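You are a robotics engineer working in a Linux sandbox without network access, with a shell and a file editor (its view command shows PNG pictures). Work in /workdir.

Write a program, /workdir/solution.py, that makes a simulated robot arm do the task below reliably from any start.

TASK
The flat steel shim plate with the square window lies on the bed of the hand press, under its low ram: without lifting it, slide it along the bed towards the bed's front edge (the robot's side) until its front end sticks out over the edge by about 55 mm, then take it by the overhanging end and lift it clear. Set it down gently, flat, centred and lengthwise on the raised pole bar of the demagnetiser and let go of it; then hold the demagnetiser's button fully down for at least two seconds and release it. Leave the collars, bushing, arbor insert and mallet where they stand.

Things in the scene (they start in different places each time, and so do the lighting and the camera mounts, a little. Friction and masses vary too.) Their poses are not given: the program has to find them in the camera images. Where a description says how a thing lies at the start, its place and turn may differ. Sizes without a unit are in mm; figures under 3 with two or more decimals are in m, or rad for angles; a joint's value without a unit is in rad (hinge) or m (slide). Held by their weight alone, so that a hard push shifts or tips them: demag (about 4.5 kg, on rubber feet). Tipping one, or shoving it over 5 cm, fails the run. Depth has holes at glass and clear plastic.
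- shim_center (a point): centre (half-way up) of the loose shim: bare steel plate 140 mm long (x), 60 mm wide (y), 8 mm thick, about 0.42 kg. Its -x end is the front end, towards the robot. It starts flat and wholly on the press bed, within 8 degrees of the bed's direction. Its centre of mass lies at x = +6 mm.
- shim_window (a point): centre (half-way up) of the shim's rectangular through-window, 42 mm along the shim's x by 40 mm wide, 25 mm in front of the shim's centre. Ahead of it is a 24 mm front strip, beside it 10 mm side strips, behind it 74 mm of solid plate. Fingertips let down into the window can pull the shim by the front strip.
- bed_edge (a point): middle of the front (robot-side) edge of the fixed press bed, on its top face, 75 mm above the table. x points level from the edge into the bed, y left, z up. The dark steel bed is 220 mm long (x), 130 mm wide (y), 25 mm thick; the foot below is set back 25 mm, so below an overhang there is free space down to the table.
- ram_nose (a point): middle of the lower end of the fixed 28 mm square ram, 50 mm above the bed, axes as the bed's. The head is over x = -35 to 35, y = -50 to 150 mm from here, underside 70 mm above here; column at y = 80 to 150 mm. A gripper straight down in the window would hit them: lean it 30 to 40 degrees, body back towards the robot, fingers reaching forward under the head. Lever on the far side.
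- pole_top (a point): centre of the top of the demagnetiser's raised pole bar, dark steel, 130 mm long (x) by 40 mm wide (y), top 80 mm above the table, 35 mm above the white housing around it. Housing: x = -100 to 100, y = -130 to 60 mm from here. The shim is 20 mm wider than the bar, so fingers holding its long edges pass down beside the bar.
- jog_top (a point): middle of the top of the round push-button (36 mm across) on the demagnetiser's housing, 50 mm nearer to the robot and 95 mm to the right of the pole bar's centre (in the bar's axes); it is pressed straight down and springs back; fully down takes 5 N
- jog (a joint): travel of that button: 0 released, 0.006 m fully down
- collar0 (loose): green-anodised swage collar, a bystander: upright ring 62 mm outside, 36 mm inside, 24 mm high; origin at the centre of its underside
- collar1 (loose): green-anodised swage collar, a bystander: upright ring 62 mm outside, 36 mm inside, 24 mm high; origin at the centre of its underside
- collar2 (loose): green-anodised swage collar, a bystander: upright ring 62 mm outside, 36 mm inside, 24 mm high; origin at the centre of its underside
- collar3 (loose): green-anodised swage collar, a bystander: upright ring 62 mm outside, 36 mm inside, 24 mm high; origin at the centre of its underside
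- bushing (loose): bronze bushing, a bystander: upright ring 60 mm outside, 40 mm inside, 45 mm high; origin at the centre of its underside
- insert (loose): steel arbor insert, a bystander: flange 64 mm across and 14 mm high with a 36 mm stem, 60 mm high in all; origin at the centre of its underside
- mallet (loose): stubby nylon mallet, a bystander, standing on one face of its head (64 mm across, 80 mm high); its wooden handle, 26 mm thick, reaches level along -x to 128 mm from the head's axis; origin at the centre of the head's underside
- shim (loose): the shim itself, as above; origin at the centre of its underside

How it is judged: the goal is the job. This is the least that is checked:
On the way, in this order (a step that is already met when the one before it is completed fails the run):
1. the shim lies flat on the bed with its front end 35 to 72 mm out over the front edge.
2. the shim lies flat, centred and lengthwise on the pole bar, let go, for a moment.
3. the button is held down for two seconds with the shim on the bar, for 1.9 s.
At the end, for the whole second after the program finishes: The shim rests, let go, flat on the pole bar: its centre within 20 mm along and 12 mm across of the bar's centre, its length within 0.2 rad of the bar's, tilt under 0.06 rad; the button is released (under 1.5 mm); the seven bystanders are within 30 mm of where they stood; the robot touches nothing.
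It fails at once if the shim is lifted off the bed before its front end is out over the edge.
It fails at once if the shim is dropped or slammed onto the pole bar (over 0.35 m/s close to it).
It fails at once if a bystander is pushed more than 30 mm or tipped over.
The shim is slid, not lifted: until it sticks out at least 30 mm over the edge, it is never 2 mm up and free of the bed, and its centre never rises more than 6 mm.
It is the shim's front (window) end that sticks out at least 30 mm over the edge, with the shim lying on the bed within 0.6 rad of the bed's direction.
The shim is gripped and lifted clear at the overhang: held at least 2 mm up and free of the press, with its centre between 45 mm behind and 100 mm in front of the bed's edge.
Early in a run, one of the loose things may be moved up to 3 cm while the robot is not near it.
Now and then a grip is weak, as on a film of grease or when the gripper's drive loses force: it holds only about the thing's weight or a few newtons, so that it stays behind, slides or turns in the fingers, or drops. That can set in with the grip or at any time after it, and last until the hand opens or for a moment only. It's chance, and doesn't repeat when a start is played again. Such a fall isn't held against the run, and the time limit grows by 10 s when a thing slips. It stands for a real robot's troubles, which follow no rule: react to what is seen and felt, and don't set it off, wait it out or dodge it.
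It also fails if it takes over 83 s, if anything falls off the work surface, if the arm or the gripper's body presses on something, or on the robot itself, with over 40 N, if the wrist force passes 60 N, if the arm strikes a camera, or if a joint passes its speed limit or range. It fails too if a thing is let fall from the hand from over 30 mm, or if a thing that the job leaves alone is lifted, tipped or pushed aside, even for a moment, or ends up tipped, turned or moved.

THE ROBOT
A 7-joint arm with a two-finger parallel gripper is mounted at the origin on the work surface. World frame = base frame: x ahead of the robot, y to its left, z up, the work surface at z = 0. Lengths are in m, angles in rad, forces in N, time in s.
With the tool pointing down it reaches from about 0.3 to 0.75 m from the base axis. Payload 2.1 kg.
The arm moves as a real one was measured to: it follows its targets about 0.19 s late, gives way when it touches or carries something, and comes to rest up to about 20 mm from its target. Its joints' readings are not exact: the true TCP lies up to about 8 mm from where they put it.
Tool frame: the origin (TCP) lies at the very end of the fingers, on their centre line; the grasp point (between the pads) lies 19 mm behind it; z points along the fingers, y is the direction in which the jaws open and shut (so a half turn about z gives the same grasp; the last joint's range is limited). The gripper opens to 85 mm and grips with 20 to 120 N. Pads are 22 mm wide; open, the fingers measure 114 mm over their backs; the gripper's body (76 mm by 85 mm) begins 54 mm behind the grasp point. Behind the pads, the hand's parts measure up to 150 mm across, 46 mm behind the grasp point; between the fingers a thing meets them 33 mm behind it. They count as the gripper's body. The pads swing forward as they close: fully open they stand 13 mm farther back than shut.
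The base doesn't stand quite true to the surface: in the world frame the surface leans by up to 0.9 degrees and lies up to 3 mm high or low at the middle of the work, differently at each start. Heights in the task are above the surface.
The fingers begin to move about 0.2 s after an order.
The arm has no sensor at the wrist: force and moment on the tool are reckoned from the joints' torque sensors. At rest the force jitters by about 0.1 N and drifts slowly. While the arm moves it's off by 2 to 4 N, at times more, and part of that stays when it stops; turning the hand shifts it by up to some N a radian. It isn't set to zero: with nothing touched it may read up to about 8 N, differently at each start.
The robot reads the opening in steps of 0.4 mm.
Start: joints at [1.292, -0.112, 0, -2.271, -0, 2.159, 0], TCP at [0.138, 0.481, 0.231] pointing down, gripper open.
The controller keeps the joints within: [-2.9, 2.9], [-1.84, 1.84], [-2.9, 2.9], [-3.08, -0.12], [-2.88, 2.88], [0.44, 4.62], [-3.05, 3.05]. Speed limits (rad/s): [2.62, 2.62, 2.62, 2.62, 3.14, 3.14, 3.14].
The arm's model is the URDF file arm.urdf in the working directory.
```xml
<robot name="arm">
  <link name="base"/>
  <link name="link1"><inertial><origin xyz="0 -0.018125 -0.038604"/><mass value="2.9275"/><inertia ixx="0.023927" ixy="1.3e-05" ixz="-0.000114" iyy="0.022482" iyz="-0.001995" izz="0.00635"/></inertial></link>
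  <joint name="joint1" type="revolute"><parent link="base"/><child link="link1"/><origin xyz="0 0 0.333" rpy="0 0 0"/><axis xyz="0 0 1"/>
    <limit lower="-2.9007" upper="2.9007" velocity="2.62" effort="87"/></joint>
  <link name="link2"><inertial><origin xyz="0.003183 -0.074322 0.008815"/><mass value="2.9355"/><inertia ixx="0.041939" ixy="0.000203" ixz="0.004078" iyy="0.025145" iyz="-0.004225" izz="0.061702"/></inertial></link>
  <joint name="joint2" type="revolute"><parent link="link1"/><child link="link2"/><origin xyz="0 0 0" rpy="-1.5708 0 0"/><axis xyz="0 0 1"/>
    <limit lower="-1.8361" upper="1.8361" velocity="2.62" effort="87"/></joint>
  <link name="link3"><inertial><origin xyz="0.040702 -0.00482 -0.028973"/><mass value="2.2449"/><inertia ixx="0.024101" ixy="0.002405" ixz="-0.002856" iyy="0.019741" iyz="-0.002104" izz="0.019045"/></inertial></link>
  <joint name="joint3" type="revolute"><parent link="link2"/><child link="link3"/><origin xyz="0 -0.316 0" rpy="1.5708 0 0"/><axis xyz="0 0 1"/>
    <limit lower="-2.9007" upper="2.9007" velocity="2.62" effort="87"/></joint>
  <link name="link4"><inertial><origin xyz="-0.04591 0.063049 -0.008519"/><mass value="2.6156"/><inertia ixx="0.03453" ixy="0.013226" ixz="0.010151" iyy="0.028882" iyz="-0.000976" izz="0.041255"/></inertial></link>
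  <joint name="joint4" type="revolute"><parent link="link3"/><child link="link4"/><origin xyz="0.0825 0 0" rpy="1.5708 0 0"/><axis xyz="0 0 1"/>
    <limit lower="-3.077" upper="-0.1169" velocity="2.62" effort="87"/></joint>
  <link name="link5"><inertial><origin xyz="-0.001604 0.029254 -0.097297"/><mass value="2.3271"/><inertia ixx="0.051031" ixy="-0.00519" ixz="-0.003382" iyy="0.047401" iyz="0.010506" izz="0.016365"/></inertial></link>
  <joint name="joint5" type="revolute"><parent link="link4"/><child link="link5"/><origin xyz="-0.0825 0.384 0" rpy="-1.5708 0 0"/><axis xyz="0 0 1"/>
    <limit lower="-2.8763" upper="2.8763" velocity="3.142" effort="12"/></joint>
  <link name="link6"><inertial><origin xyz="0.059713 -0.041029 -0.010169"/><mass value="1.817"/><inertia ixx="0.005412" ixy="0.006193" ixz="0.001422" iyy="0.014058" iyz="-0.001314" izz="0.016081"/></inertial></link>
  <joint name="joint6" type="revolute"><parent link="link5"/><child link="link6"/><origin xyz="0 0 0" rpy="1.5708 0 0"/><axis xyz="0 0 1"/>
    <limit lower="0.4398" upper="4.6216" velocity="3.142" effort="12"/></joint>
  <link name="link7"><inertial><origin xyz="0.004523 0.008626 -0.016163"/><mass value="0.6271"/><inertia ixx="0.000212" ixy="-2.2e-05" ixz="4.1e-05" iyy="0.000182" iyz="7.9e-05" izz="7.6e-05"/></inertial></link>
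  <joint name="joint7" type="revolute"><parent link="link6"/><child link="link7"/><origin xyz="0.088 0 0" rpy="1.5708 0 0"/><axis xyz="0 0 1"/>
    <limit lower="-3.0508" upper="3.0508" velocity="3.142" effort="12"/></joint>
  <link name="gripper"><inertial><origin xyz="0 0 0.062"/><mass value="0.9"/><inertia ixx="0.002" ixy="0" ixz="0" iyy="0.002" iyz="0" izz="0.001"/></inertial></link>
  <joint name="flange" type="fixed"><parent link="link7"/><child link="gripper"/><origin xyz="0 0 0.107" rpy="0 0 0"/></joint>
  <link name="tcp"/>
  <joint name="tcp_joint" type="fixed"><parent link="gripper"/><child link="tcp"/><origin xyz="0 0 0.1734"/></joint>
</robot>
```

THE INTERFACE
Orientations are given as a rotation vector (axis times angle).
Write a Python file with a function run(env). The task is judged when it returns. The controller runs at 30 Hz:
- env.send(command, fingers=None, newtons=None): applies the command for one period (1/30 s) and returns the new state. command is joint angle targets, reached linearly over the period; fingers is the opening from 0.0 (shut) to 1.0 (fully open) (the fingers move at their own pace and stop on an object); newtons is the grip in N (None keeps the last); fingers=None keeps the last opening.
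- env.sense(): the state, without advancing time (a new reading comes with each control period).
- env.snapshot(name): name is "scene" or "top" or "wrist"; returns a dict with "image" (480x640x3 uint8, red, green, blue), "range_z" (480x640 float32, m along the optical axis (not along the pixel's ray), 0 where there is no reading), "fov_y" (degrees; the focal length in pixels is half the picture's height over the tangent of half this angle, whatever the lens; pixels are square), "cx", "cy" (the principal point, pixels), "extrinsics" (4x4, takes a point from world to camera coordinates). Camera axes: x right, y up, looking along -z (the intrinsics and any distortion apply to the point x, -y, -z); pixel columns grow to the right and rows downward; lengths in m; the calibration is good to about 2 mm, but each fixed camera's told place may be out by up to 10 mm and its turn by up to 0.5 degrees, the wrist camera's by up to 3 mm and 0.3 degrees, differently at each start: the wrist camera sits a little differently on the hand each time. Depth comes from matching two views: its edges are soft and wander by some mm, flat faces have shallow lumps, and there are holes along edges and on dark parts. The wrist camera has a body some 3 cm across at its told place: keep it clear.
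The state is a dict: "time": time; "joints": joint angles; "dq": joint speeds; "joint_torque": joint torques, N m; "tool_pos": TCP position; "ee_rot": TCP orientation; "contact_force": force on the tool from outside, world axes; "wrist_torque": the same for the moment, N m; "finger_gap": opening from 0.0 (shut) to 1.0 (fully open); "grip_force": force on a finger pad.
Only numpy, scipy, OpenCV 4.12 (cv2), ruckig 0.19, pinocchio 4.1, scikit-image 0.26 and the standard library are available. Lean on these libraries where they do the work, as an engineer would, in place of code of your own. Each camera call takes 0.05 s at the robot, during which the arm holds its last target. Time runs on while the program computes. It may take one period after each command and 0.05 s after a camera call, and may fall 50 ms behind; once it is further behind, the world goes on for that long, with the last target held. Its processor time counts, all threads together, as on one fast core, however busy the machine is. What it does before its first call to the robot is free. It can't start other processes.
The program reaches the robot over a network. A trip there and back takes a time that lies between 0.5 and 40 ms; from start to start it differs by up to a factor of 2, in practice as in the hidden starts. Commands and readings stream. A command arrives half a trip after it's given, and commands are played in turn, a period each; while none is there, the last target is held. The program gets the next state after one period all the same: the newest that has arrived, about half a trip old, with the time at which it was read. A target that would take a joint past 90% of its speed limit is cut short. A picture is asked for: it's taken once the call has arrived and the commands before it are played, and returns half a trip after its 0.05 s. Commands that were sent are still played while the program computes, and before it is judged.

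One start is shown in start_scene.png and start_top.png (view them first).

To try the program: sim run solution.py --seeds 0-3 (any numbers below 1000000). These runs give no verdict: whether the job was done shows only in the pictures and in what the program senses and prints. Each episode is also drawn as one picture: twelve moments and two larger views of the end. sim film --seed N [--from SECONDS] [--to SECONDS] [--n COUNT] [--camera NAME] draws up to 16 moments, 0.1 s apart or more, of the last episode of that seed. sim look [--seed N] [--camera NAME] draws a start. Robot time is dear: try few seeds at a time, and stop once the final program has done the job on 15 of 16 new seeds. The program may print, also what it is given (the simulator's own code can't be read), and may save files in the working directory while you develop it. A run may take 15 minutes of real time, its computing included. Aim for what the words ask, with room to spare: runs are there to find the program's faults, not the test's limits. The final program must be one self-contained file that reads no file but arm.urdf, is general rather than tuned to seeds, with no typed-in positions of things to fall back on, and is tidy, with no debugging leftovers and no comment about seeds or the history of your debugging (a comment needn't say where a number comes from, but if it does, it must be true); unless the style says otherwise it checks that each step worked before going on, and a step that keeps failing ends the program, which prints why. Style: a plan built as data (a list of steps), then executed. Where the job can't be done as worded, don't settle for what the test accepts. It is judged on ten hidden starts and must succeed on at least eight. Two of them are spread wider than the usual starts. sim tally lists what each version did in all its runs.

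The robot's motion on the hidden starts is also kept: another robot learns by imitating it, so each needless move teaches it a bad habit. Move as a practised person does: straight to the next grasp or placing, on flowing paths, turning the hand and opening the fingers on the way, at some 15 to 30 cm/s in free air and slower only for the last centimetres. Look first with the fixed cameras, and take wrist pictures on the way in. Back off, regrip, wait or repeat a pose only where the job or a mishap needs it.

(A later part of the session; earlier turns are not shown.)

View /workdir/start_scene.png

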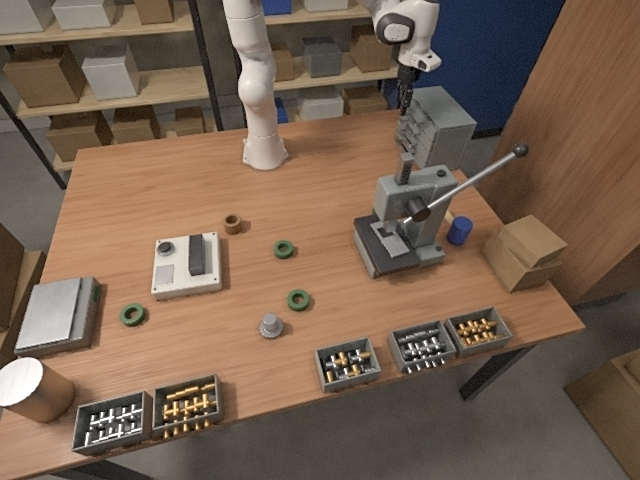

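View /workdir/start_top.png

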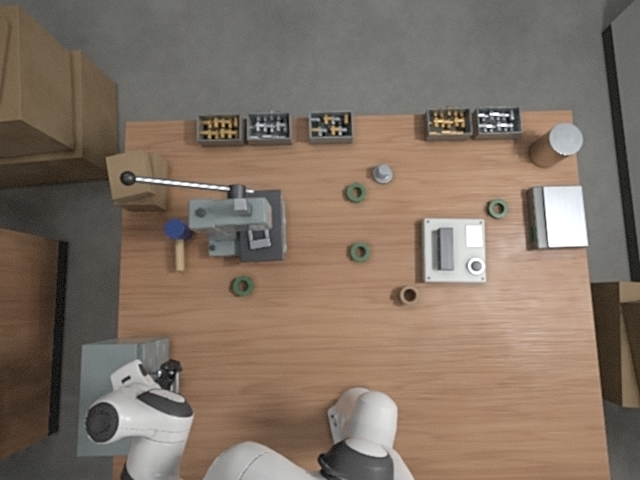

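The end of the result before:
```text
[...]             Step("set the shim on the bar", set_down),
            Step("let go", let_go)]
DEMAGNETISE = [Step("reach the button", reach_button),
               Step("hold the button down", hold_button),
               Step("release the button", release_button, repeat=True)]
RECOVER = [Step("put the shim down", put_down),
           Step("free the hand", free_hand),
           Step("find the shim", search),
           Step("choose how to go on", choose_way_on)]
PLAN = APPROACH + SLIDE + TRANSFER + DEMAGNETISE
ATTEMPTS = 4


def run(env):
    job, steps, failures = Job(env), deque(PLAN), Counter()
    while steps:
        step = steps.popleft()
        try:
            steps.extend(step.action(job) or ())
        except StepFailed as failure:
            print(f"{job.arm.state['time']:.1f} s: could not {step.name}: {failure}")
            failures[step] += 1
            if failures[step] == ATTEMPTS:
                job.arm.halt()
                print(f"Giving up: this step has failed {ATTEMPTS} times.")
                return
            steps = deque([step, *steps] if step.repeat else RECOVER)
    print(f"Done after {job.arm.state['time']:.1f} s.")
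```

```bash
cd /workdir && sim run solution.py --seeds 100-103 2>&1 | tail -40
```

```text
seed 100: ran (24.43 s, 0.47 s of it while the program computed)
  peaks (forces smoothed over 0.04 s; joint_speed as a share of its limit): {'wrist_N': 13.32, 'joint_speed': 0.35}
  printed:
    9.3 s: could not lift the shim: the shim slipped in the fingers
    Done after 23.1 s.
seed 101: ran (20.37 s, 0.17 s of it while the program computed)
  peaks (forces smoothed over 0.04 s; joint_speed as a share of its limit): {'wrist_N': 12.49, 'joint_speed': 0.38}
  printed:
    Done after 19.0 s.
seed 102: ran (20.36 s, 0.25 s of it while the program computed)
  peaks (forces smoothed over 0.04 s; joint_speed as a share of its limit): {'wrist_N': 12.15, 'joint_speed': 0.47}
  printed:
    Done after 19.0 s.
seed 103: ran (20.02 s, 0.23 s of it while the program computed)
  peaks (forces smoothed over 0.04 s; joint_speed as a share of its limit): {'wrist_N': 14.42, 'joint_speed': 0.54}
  printed:
    Done after 18.6 s.
seed 100 drawn, picture: /workdir/pics/film_43_100.png
seed 101 drawn, picture: /workdir/pics/film_43_101.png
seed 102 drawn, picture: /workdir/pics/film_43_102.png
seed 103 drawn, picture: /workdir/pics/film_43_103.png
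4 run
```

View /workdir/pics/film_43_100.png

View /workdir/pics/film_43_101.png

View /workdir/pics/film_43_102.png

View /workdir/pics/film_43_103.png

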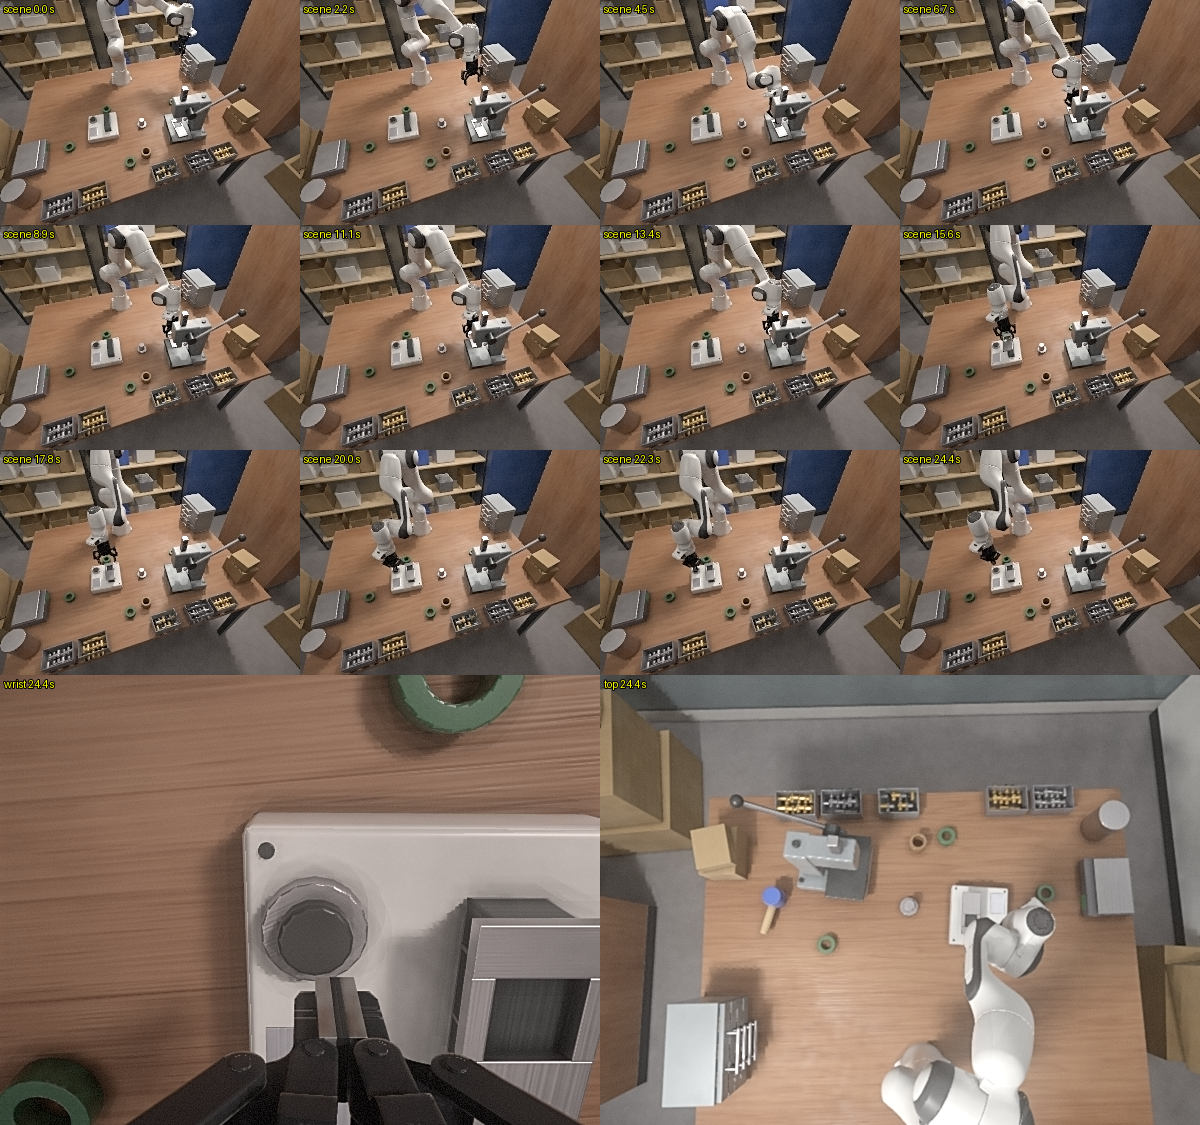

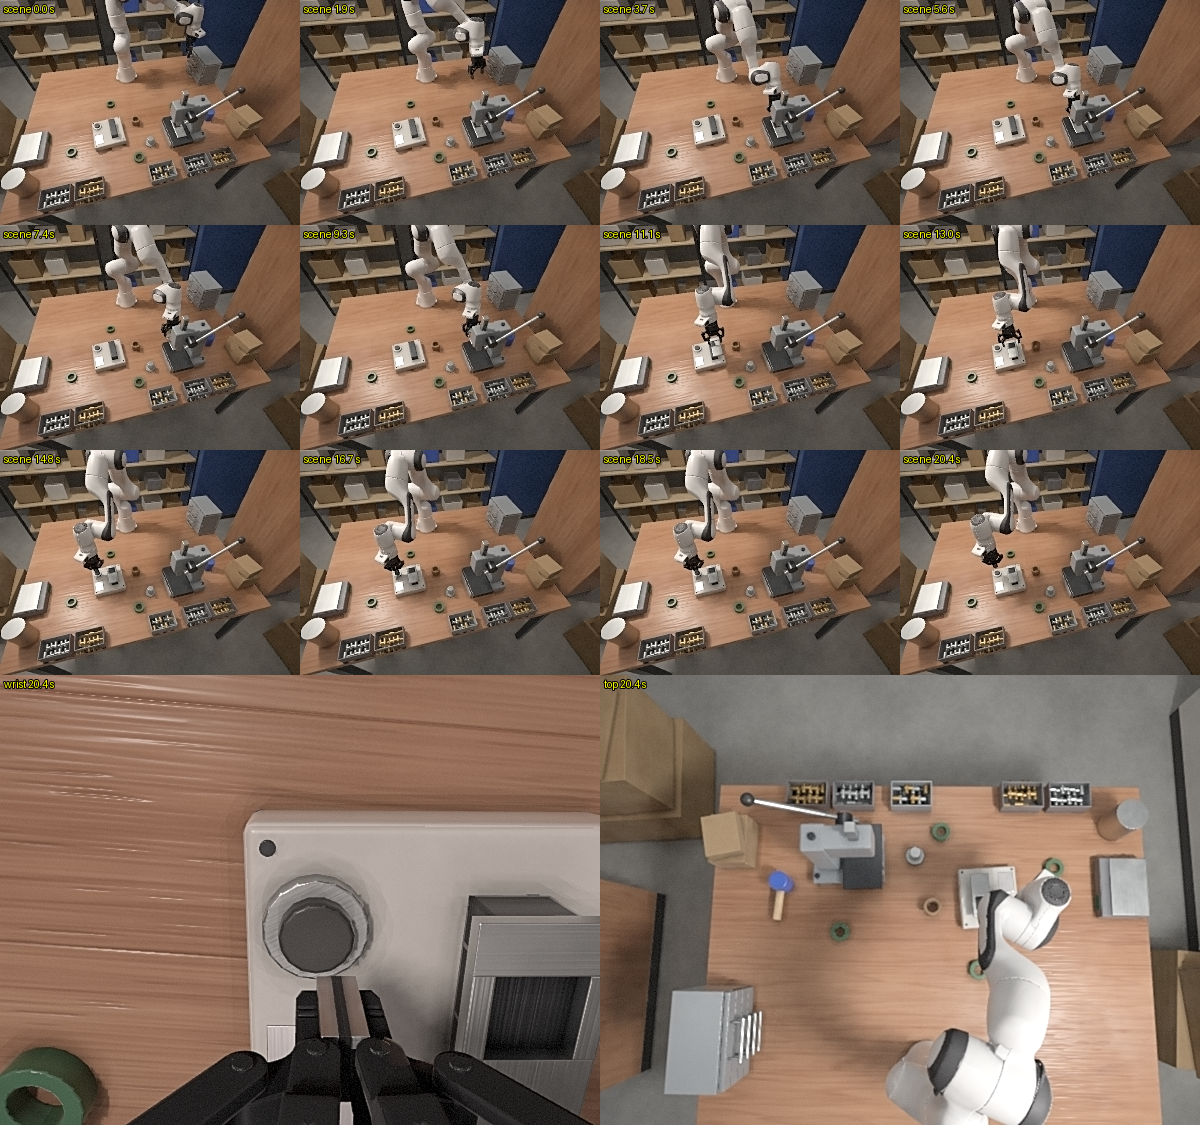

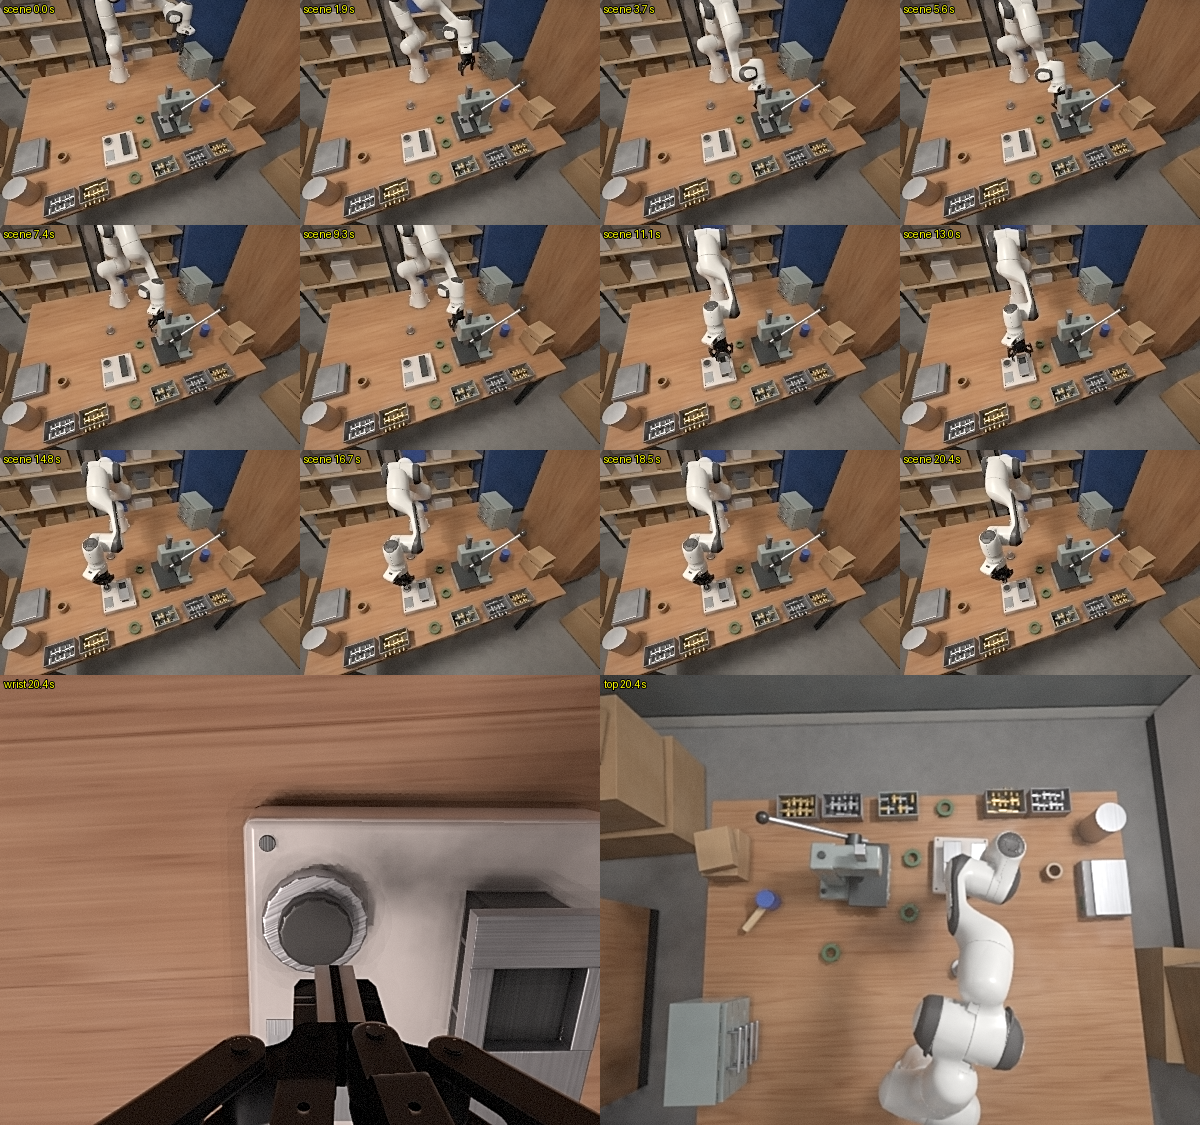

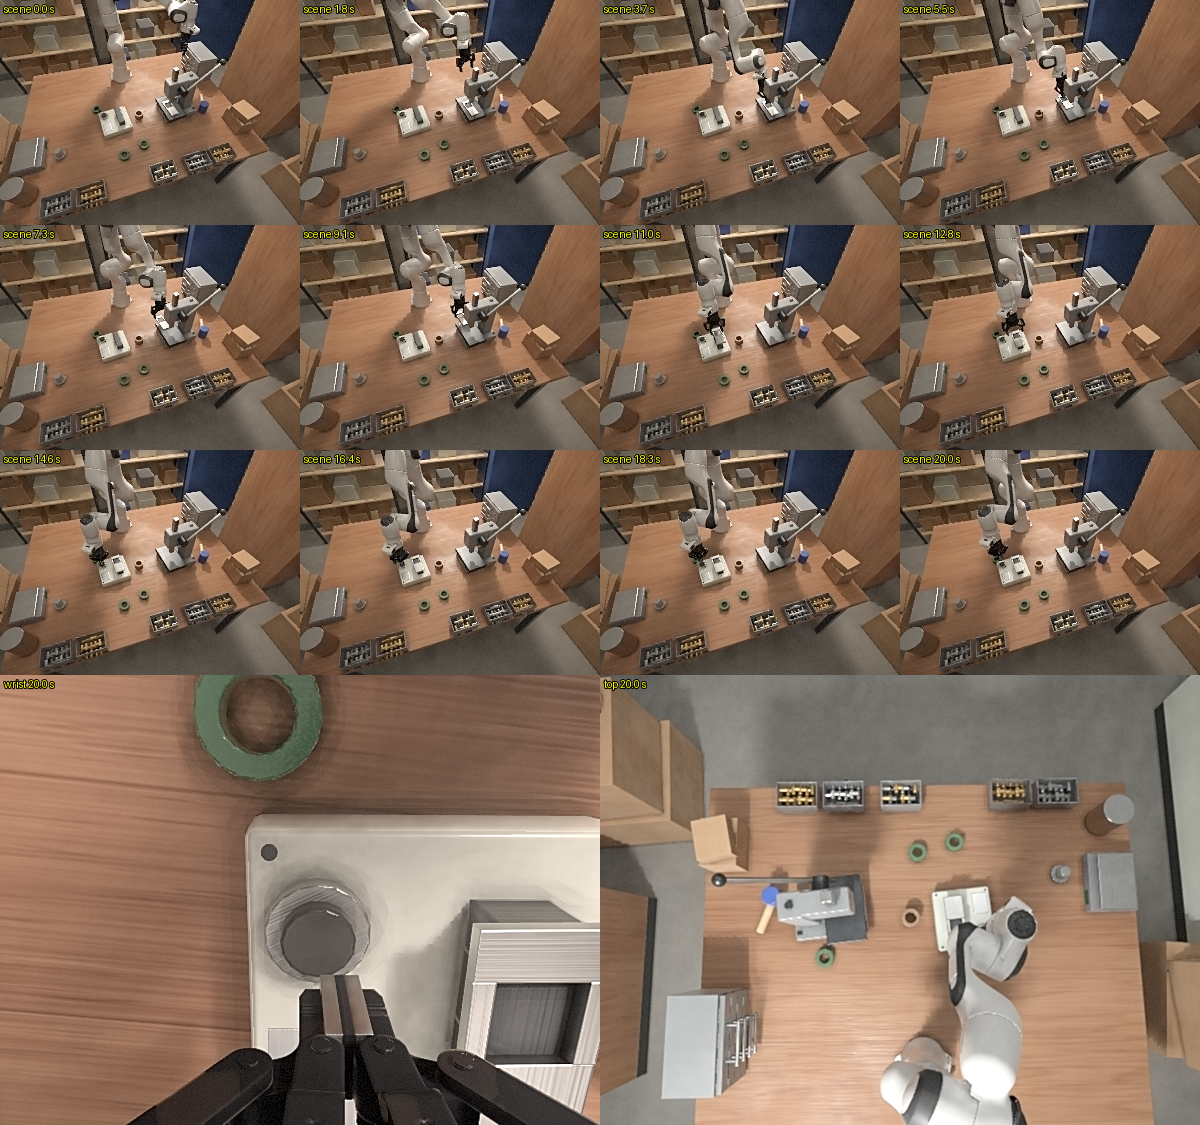

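```bash
cd /workdir && sim run solution.py --seeds 104-109 2>&1 | tail -50
```

```text
seed 104: ran (20.11 s, 0.19 s of it while the program computed)
  peaks (forces smoothed over 0.04 s; joint_speed as a share of its limit): {'wrist_N': 12.92, 'joint_speed': 0.4}
  printed:
    Done after 18.7 s.
seed 105: ran (20.42 s, 0.14 s of it while the program computed)
  peaks (forces smoothed over 0.04 s; joint_speed as a share of its limit): {'wrist_N': 12.91, 'joint_speed': 0.34}
  printed:
    Done after 19.0 s.
seed 106: ran (21.18 s, 0.21 s of it while the program computed)
  peaks (forces smoothed over 0.04 s; joint_speed as a share of its limit): {'wrist_N': 12.27, 'joint_speed': 0.53}
  printed:
    Done after 19.8 s.
seed 107: ran (19.72 s, 0.18 s of it while the program computed)
  peaks (forces smoothed over 0.04 s; joint_speed as a share of its limit): {'wrist_N': 14.93, 'joint_speed': 0.55}
  printed:
    Done after 18.3 s.
seed 108: ran (20.2 s, 0.19 s of it while the program computed)
  peaks (forces smoothed over 0.04 s; joint_speed as a share of its limit): {'wrist_N': 13.94, 'joint_speed': 0.49}
  printed:
    Done after 18.8 s.
seed 109: ran (21.32 s, 0.17 s of it while the program computed)
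  peaks (forces smoothed over 0.04 s; joint_speed as a share of its limit): {'wrist_N': 13.79, 'joint_speed': 0.35}
  printed:
    Done after 19.9 s.
seed 104 drawn, picture: /workdir/pics/film_49_104.png
seed 105 drawn, picture: /workdir/pics/film_49_105.png
seed 106 drawn, picture: /workdir/pics/film_49_106.png
seed 107 drawn, picture: /workdir/pics/film_49_107.png
seed 108 drawn, picture: /workdir/pics/film_49_108.png
seed 109 drawn, picture: /workdir/pics/film_49_109.png
6 run
```

View /workdir/pics/film_49_104.png

View /workdir/pics/film_49_105.png

View /workdir/pics/film_49_106.png

View /workdir/pics/film_49_107.png

View /workdir/pics/film_49_108.png

View /workdir/pics/film_49_109.png

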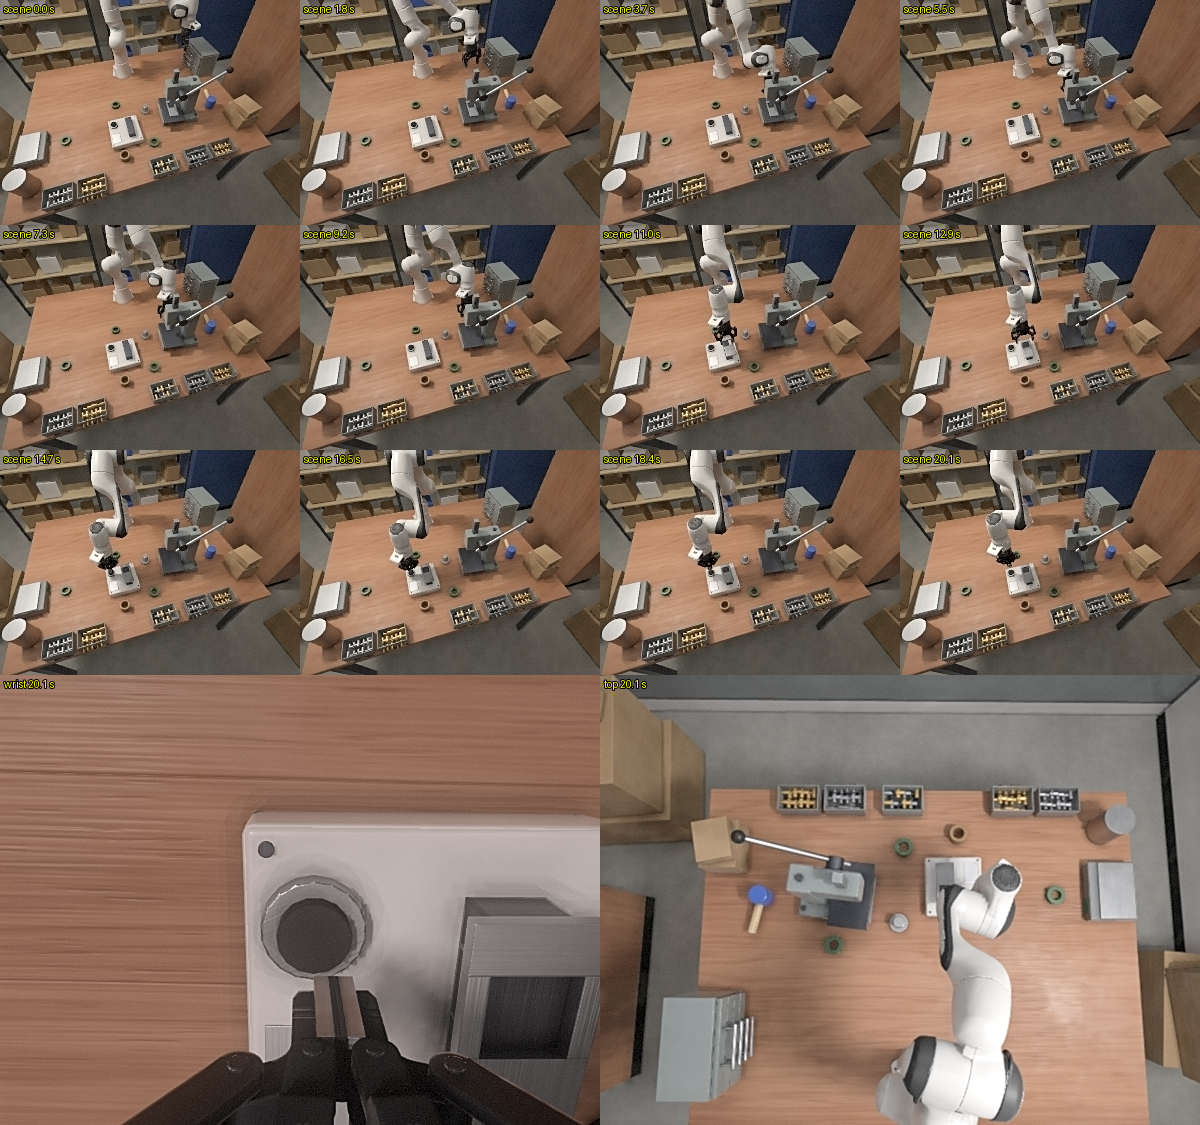

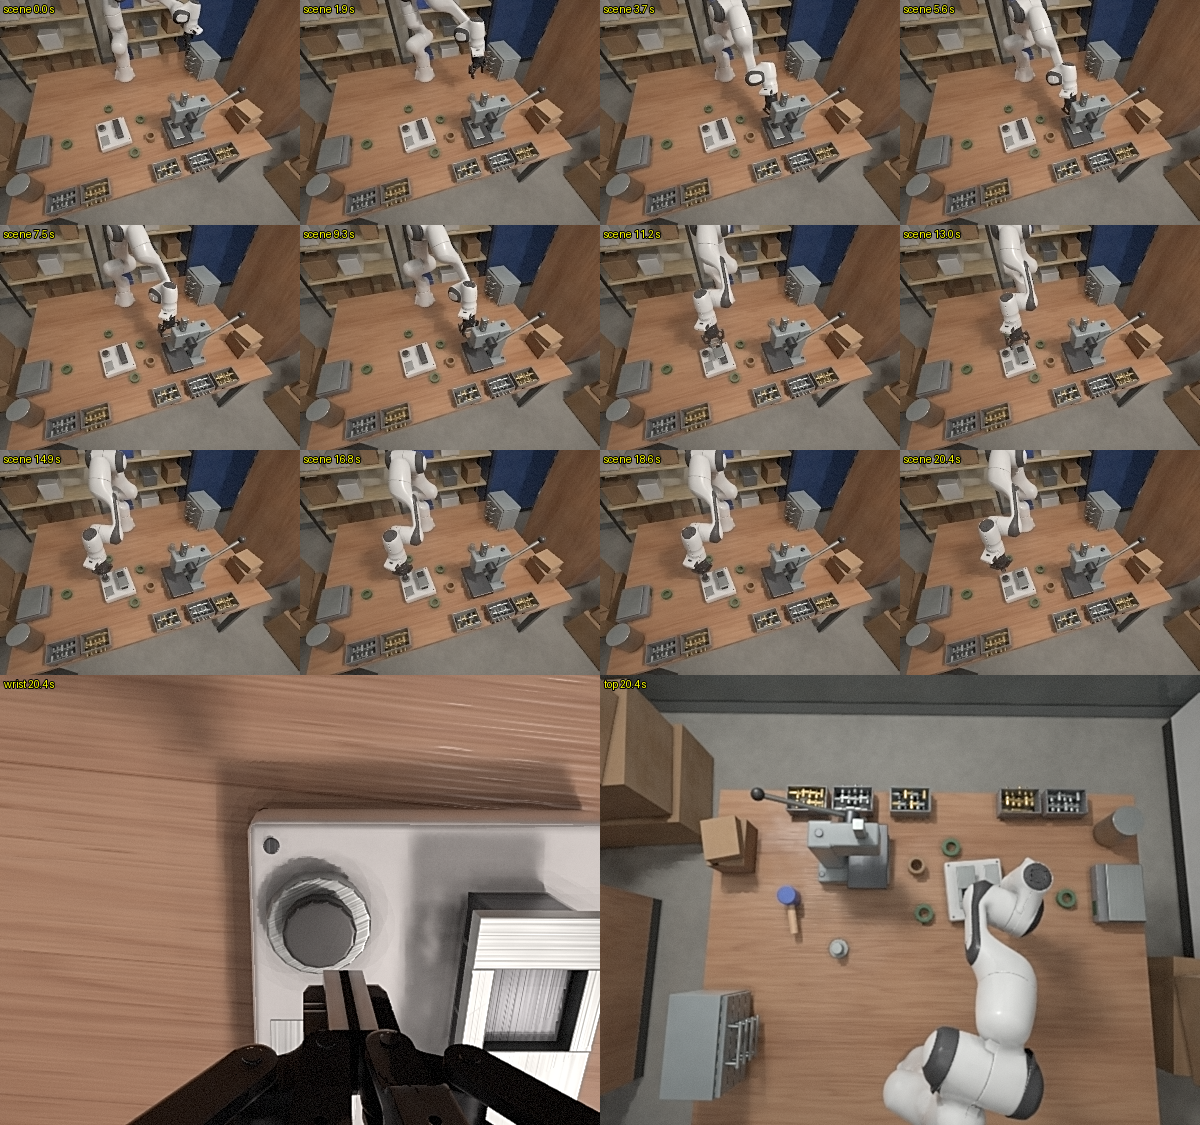

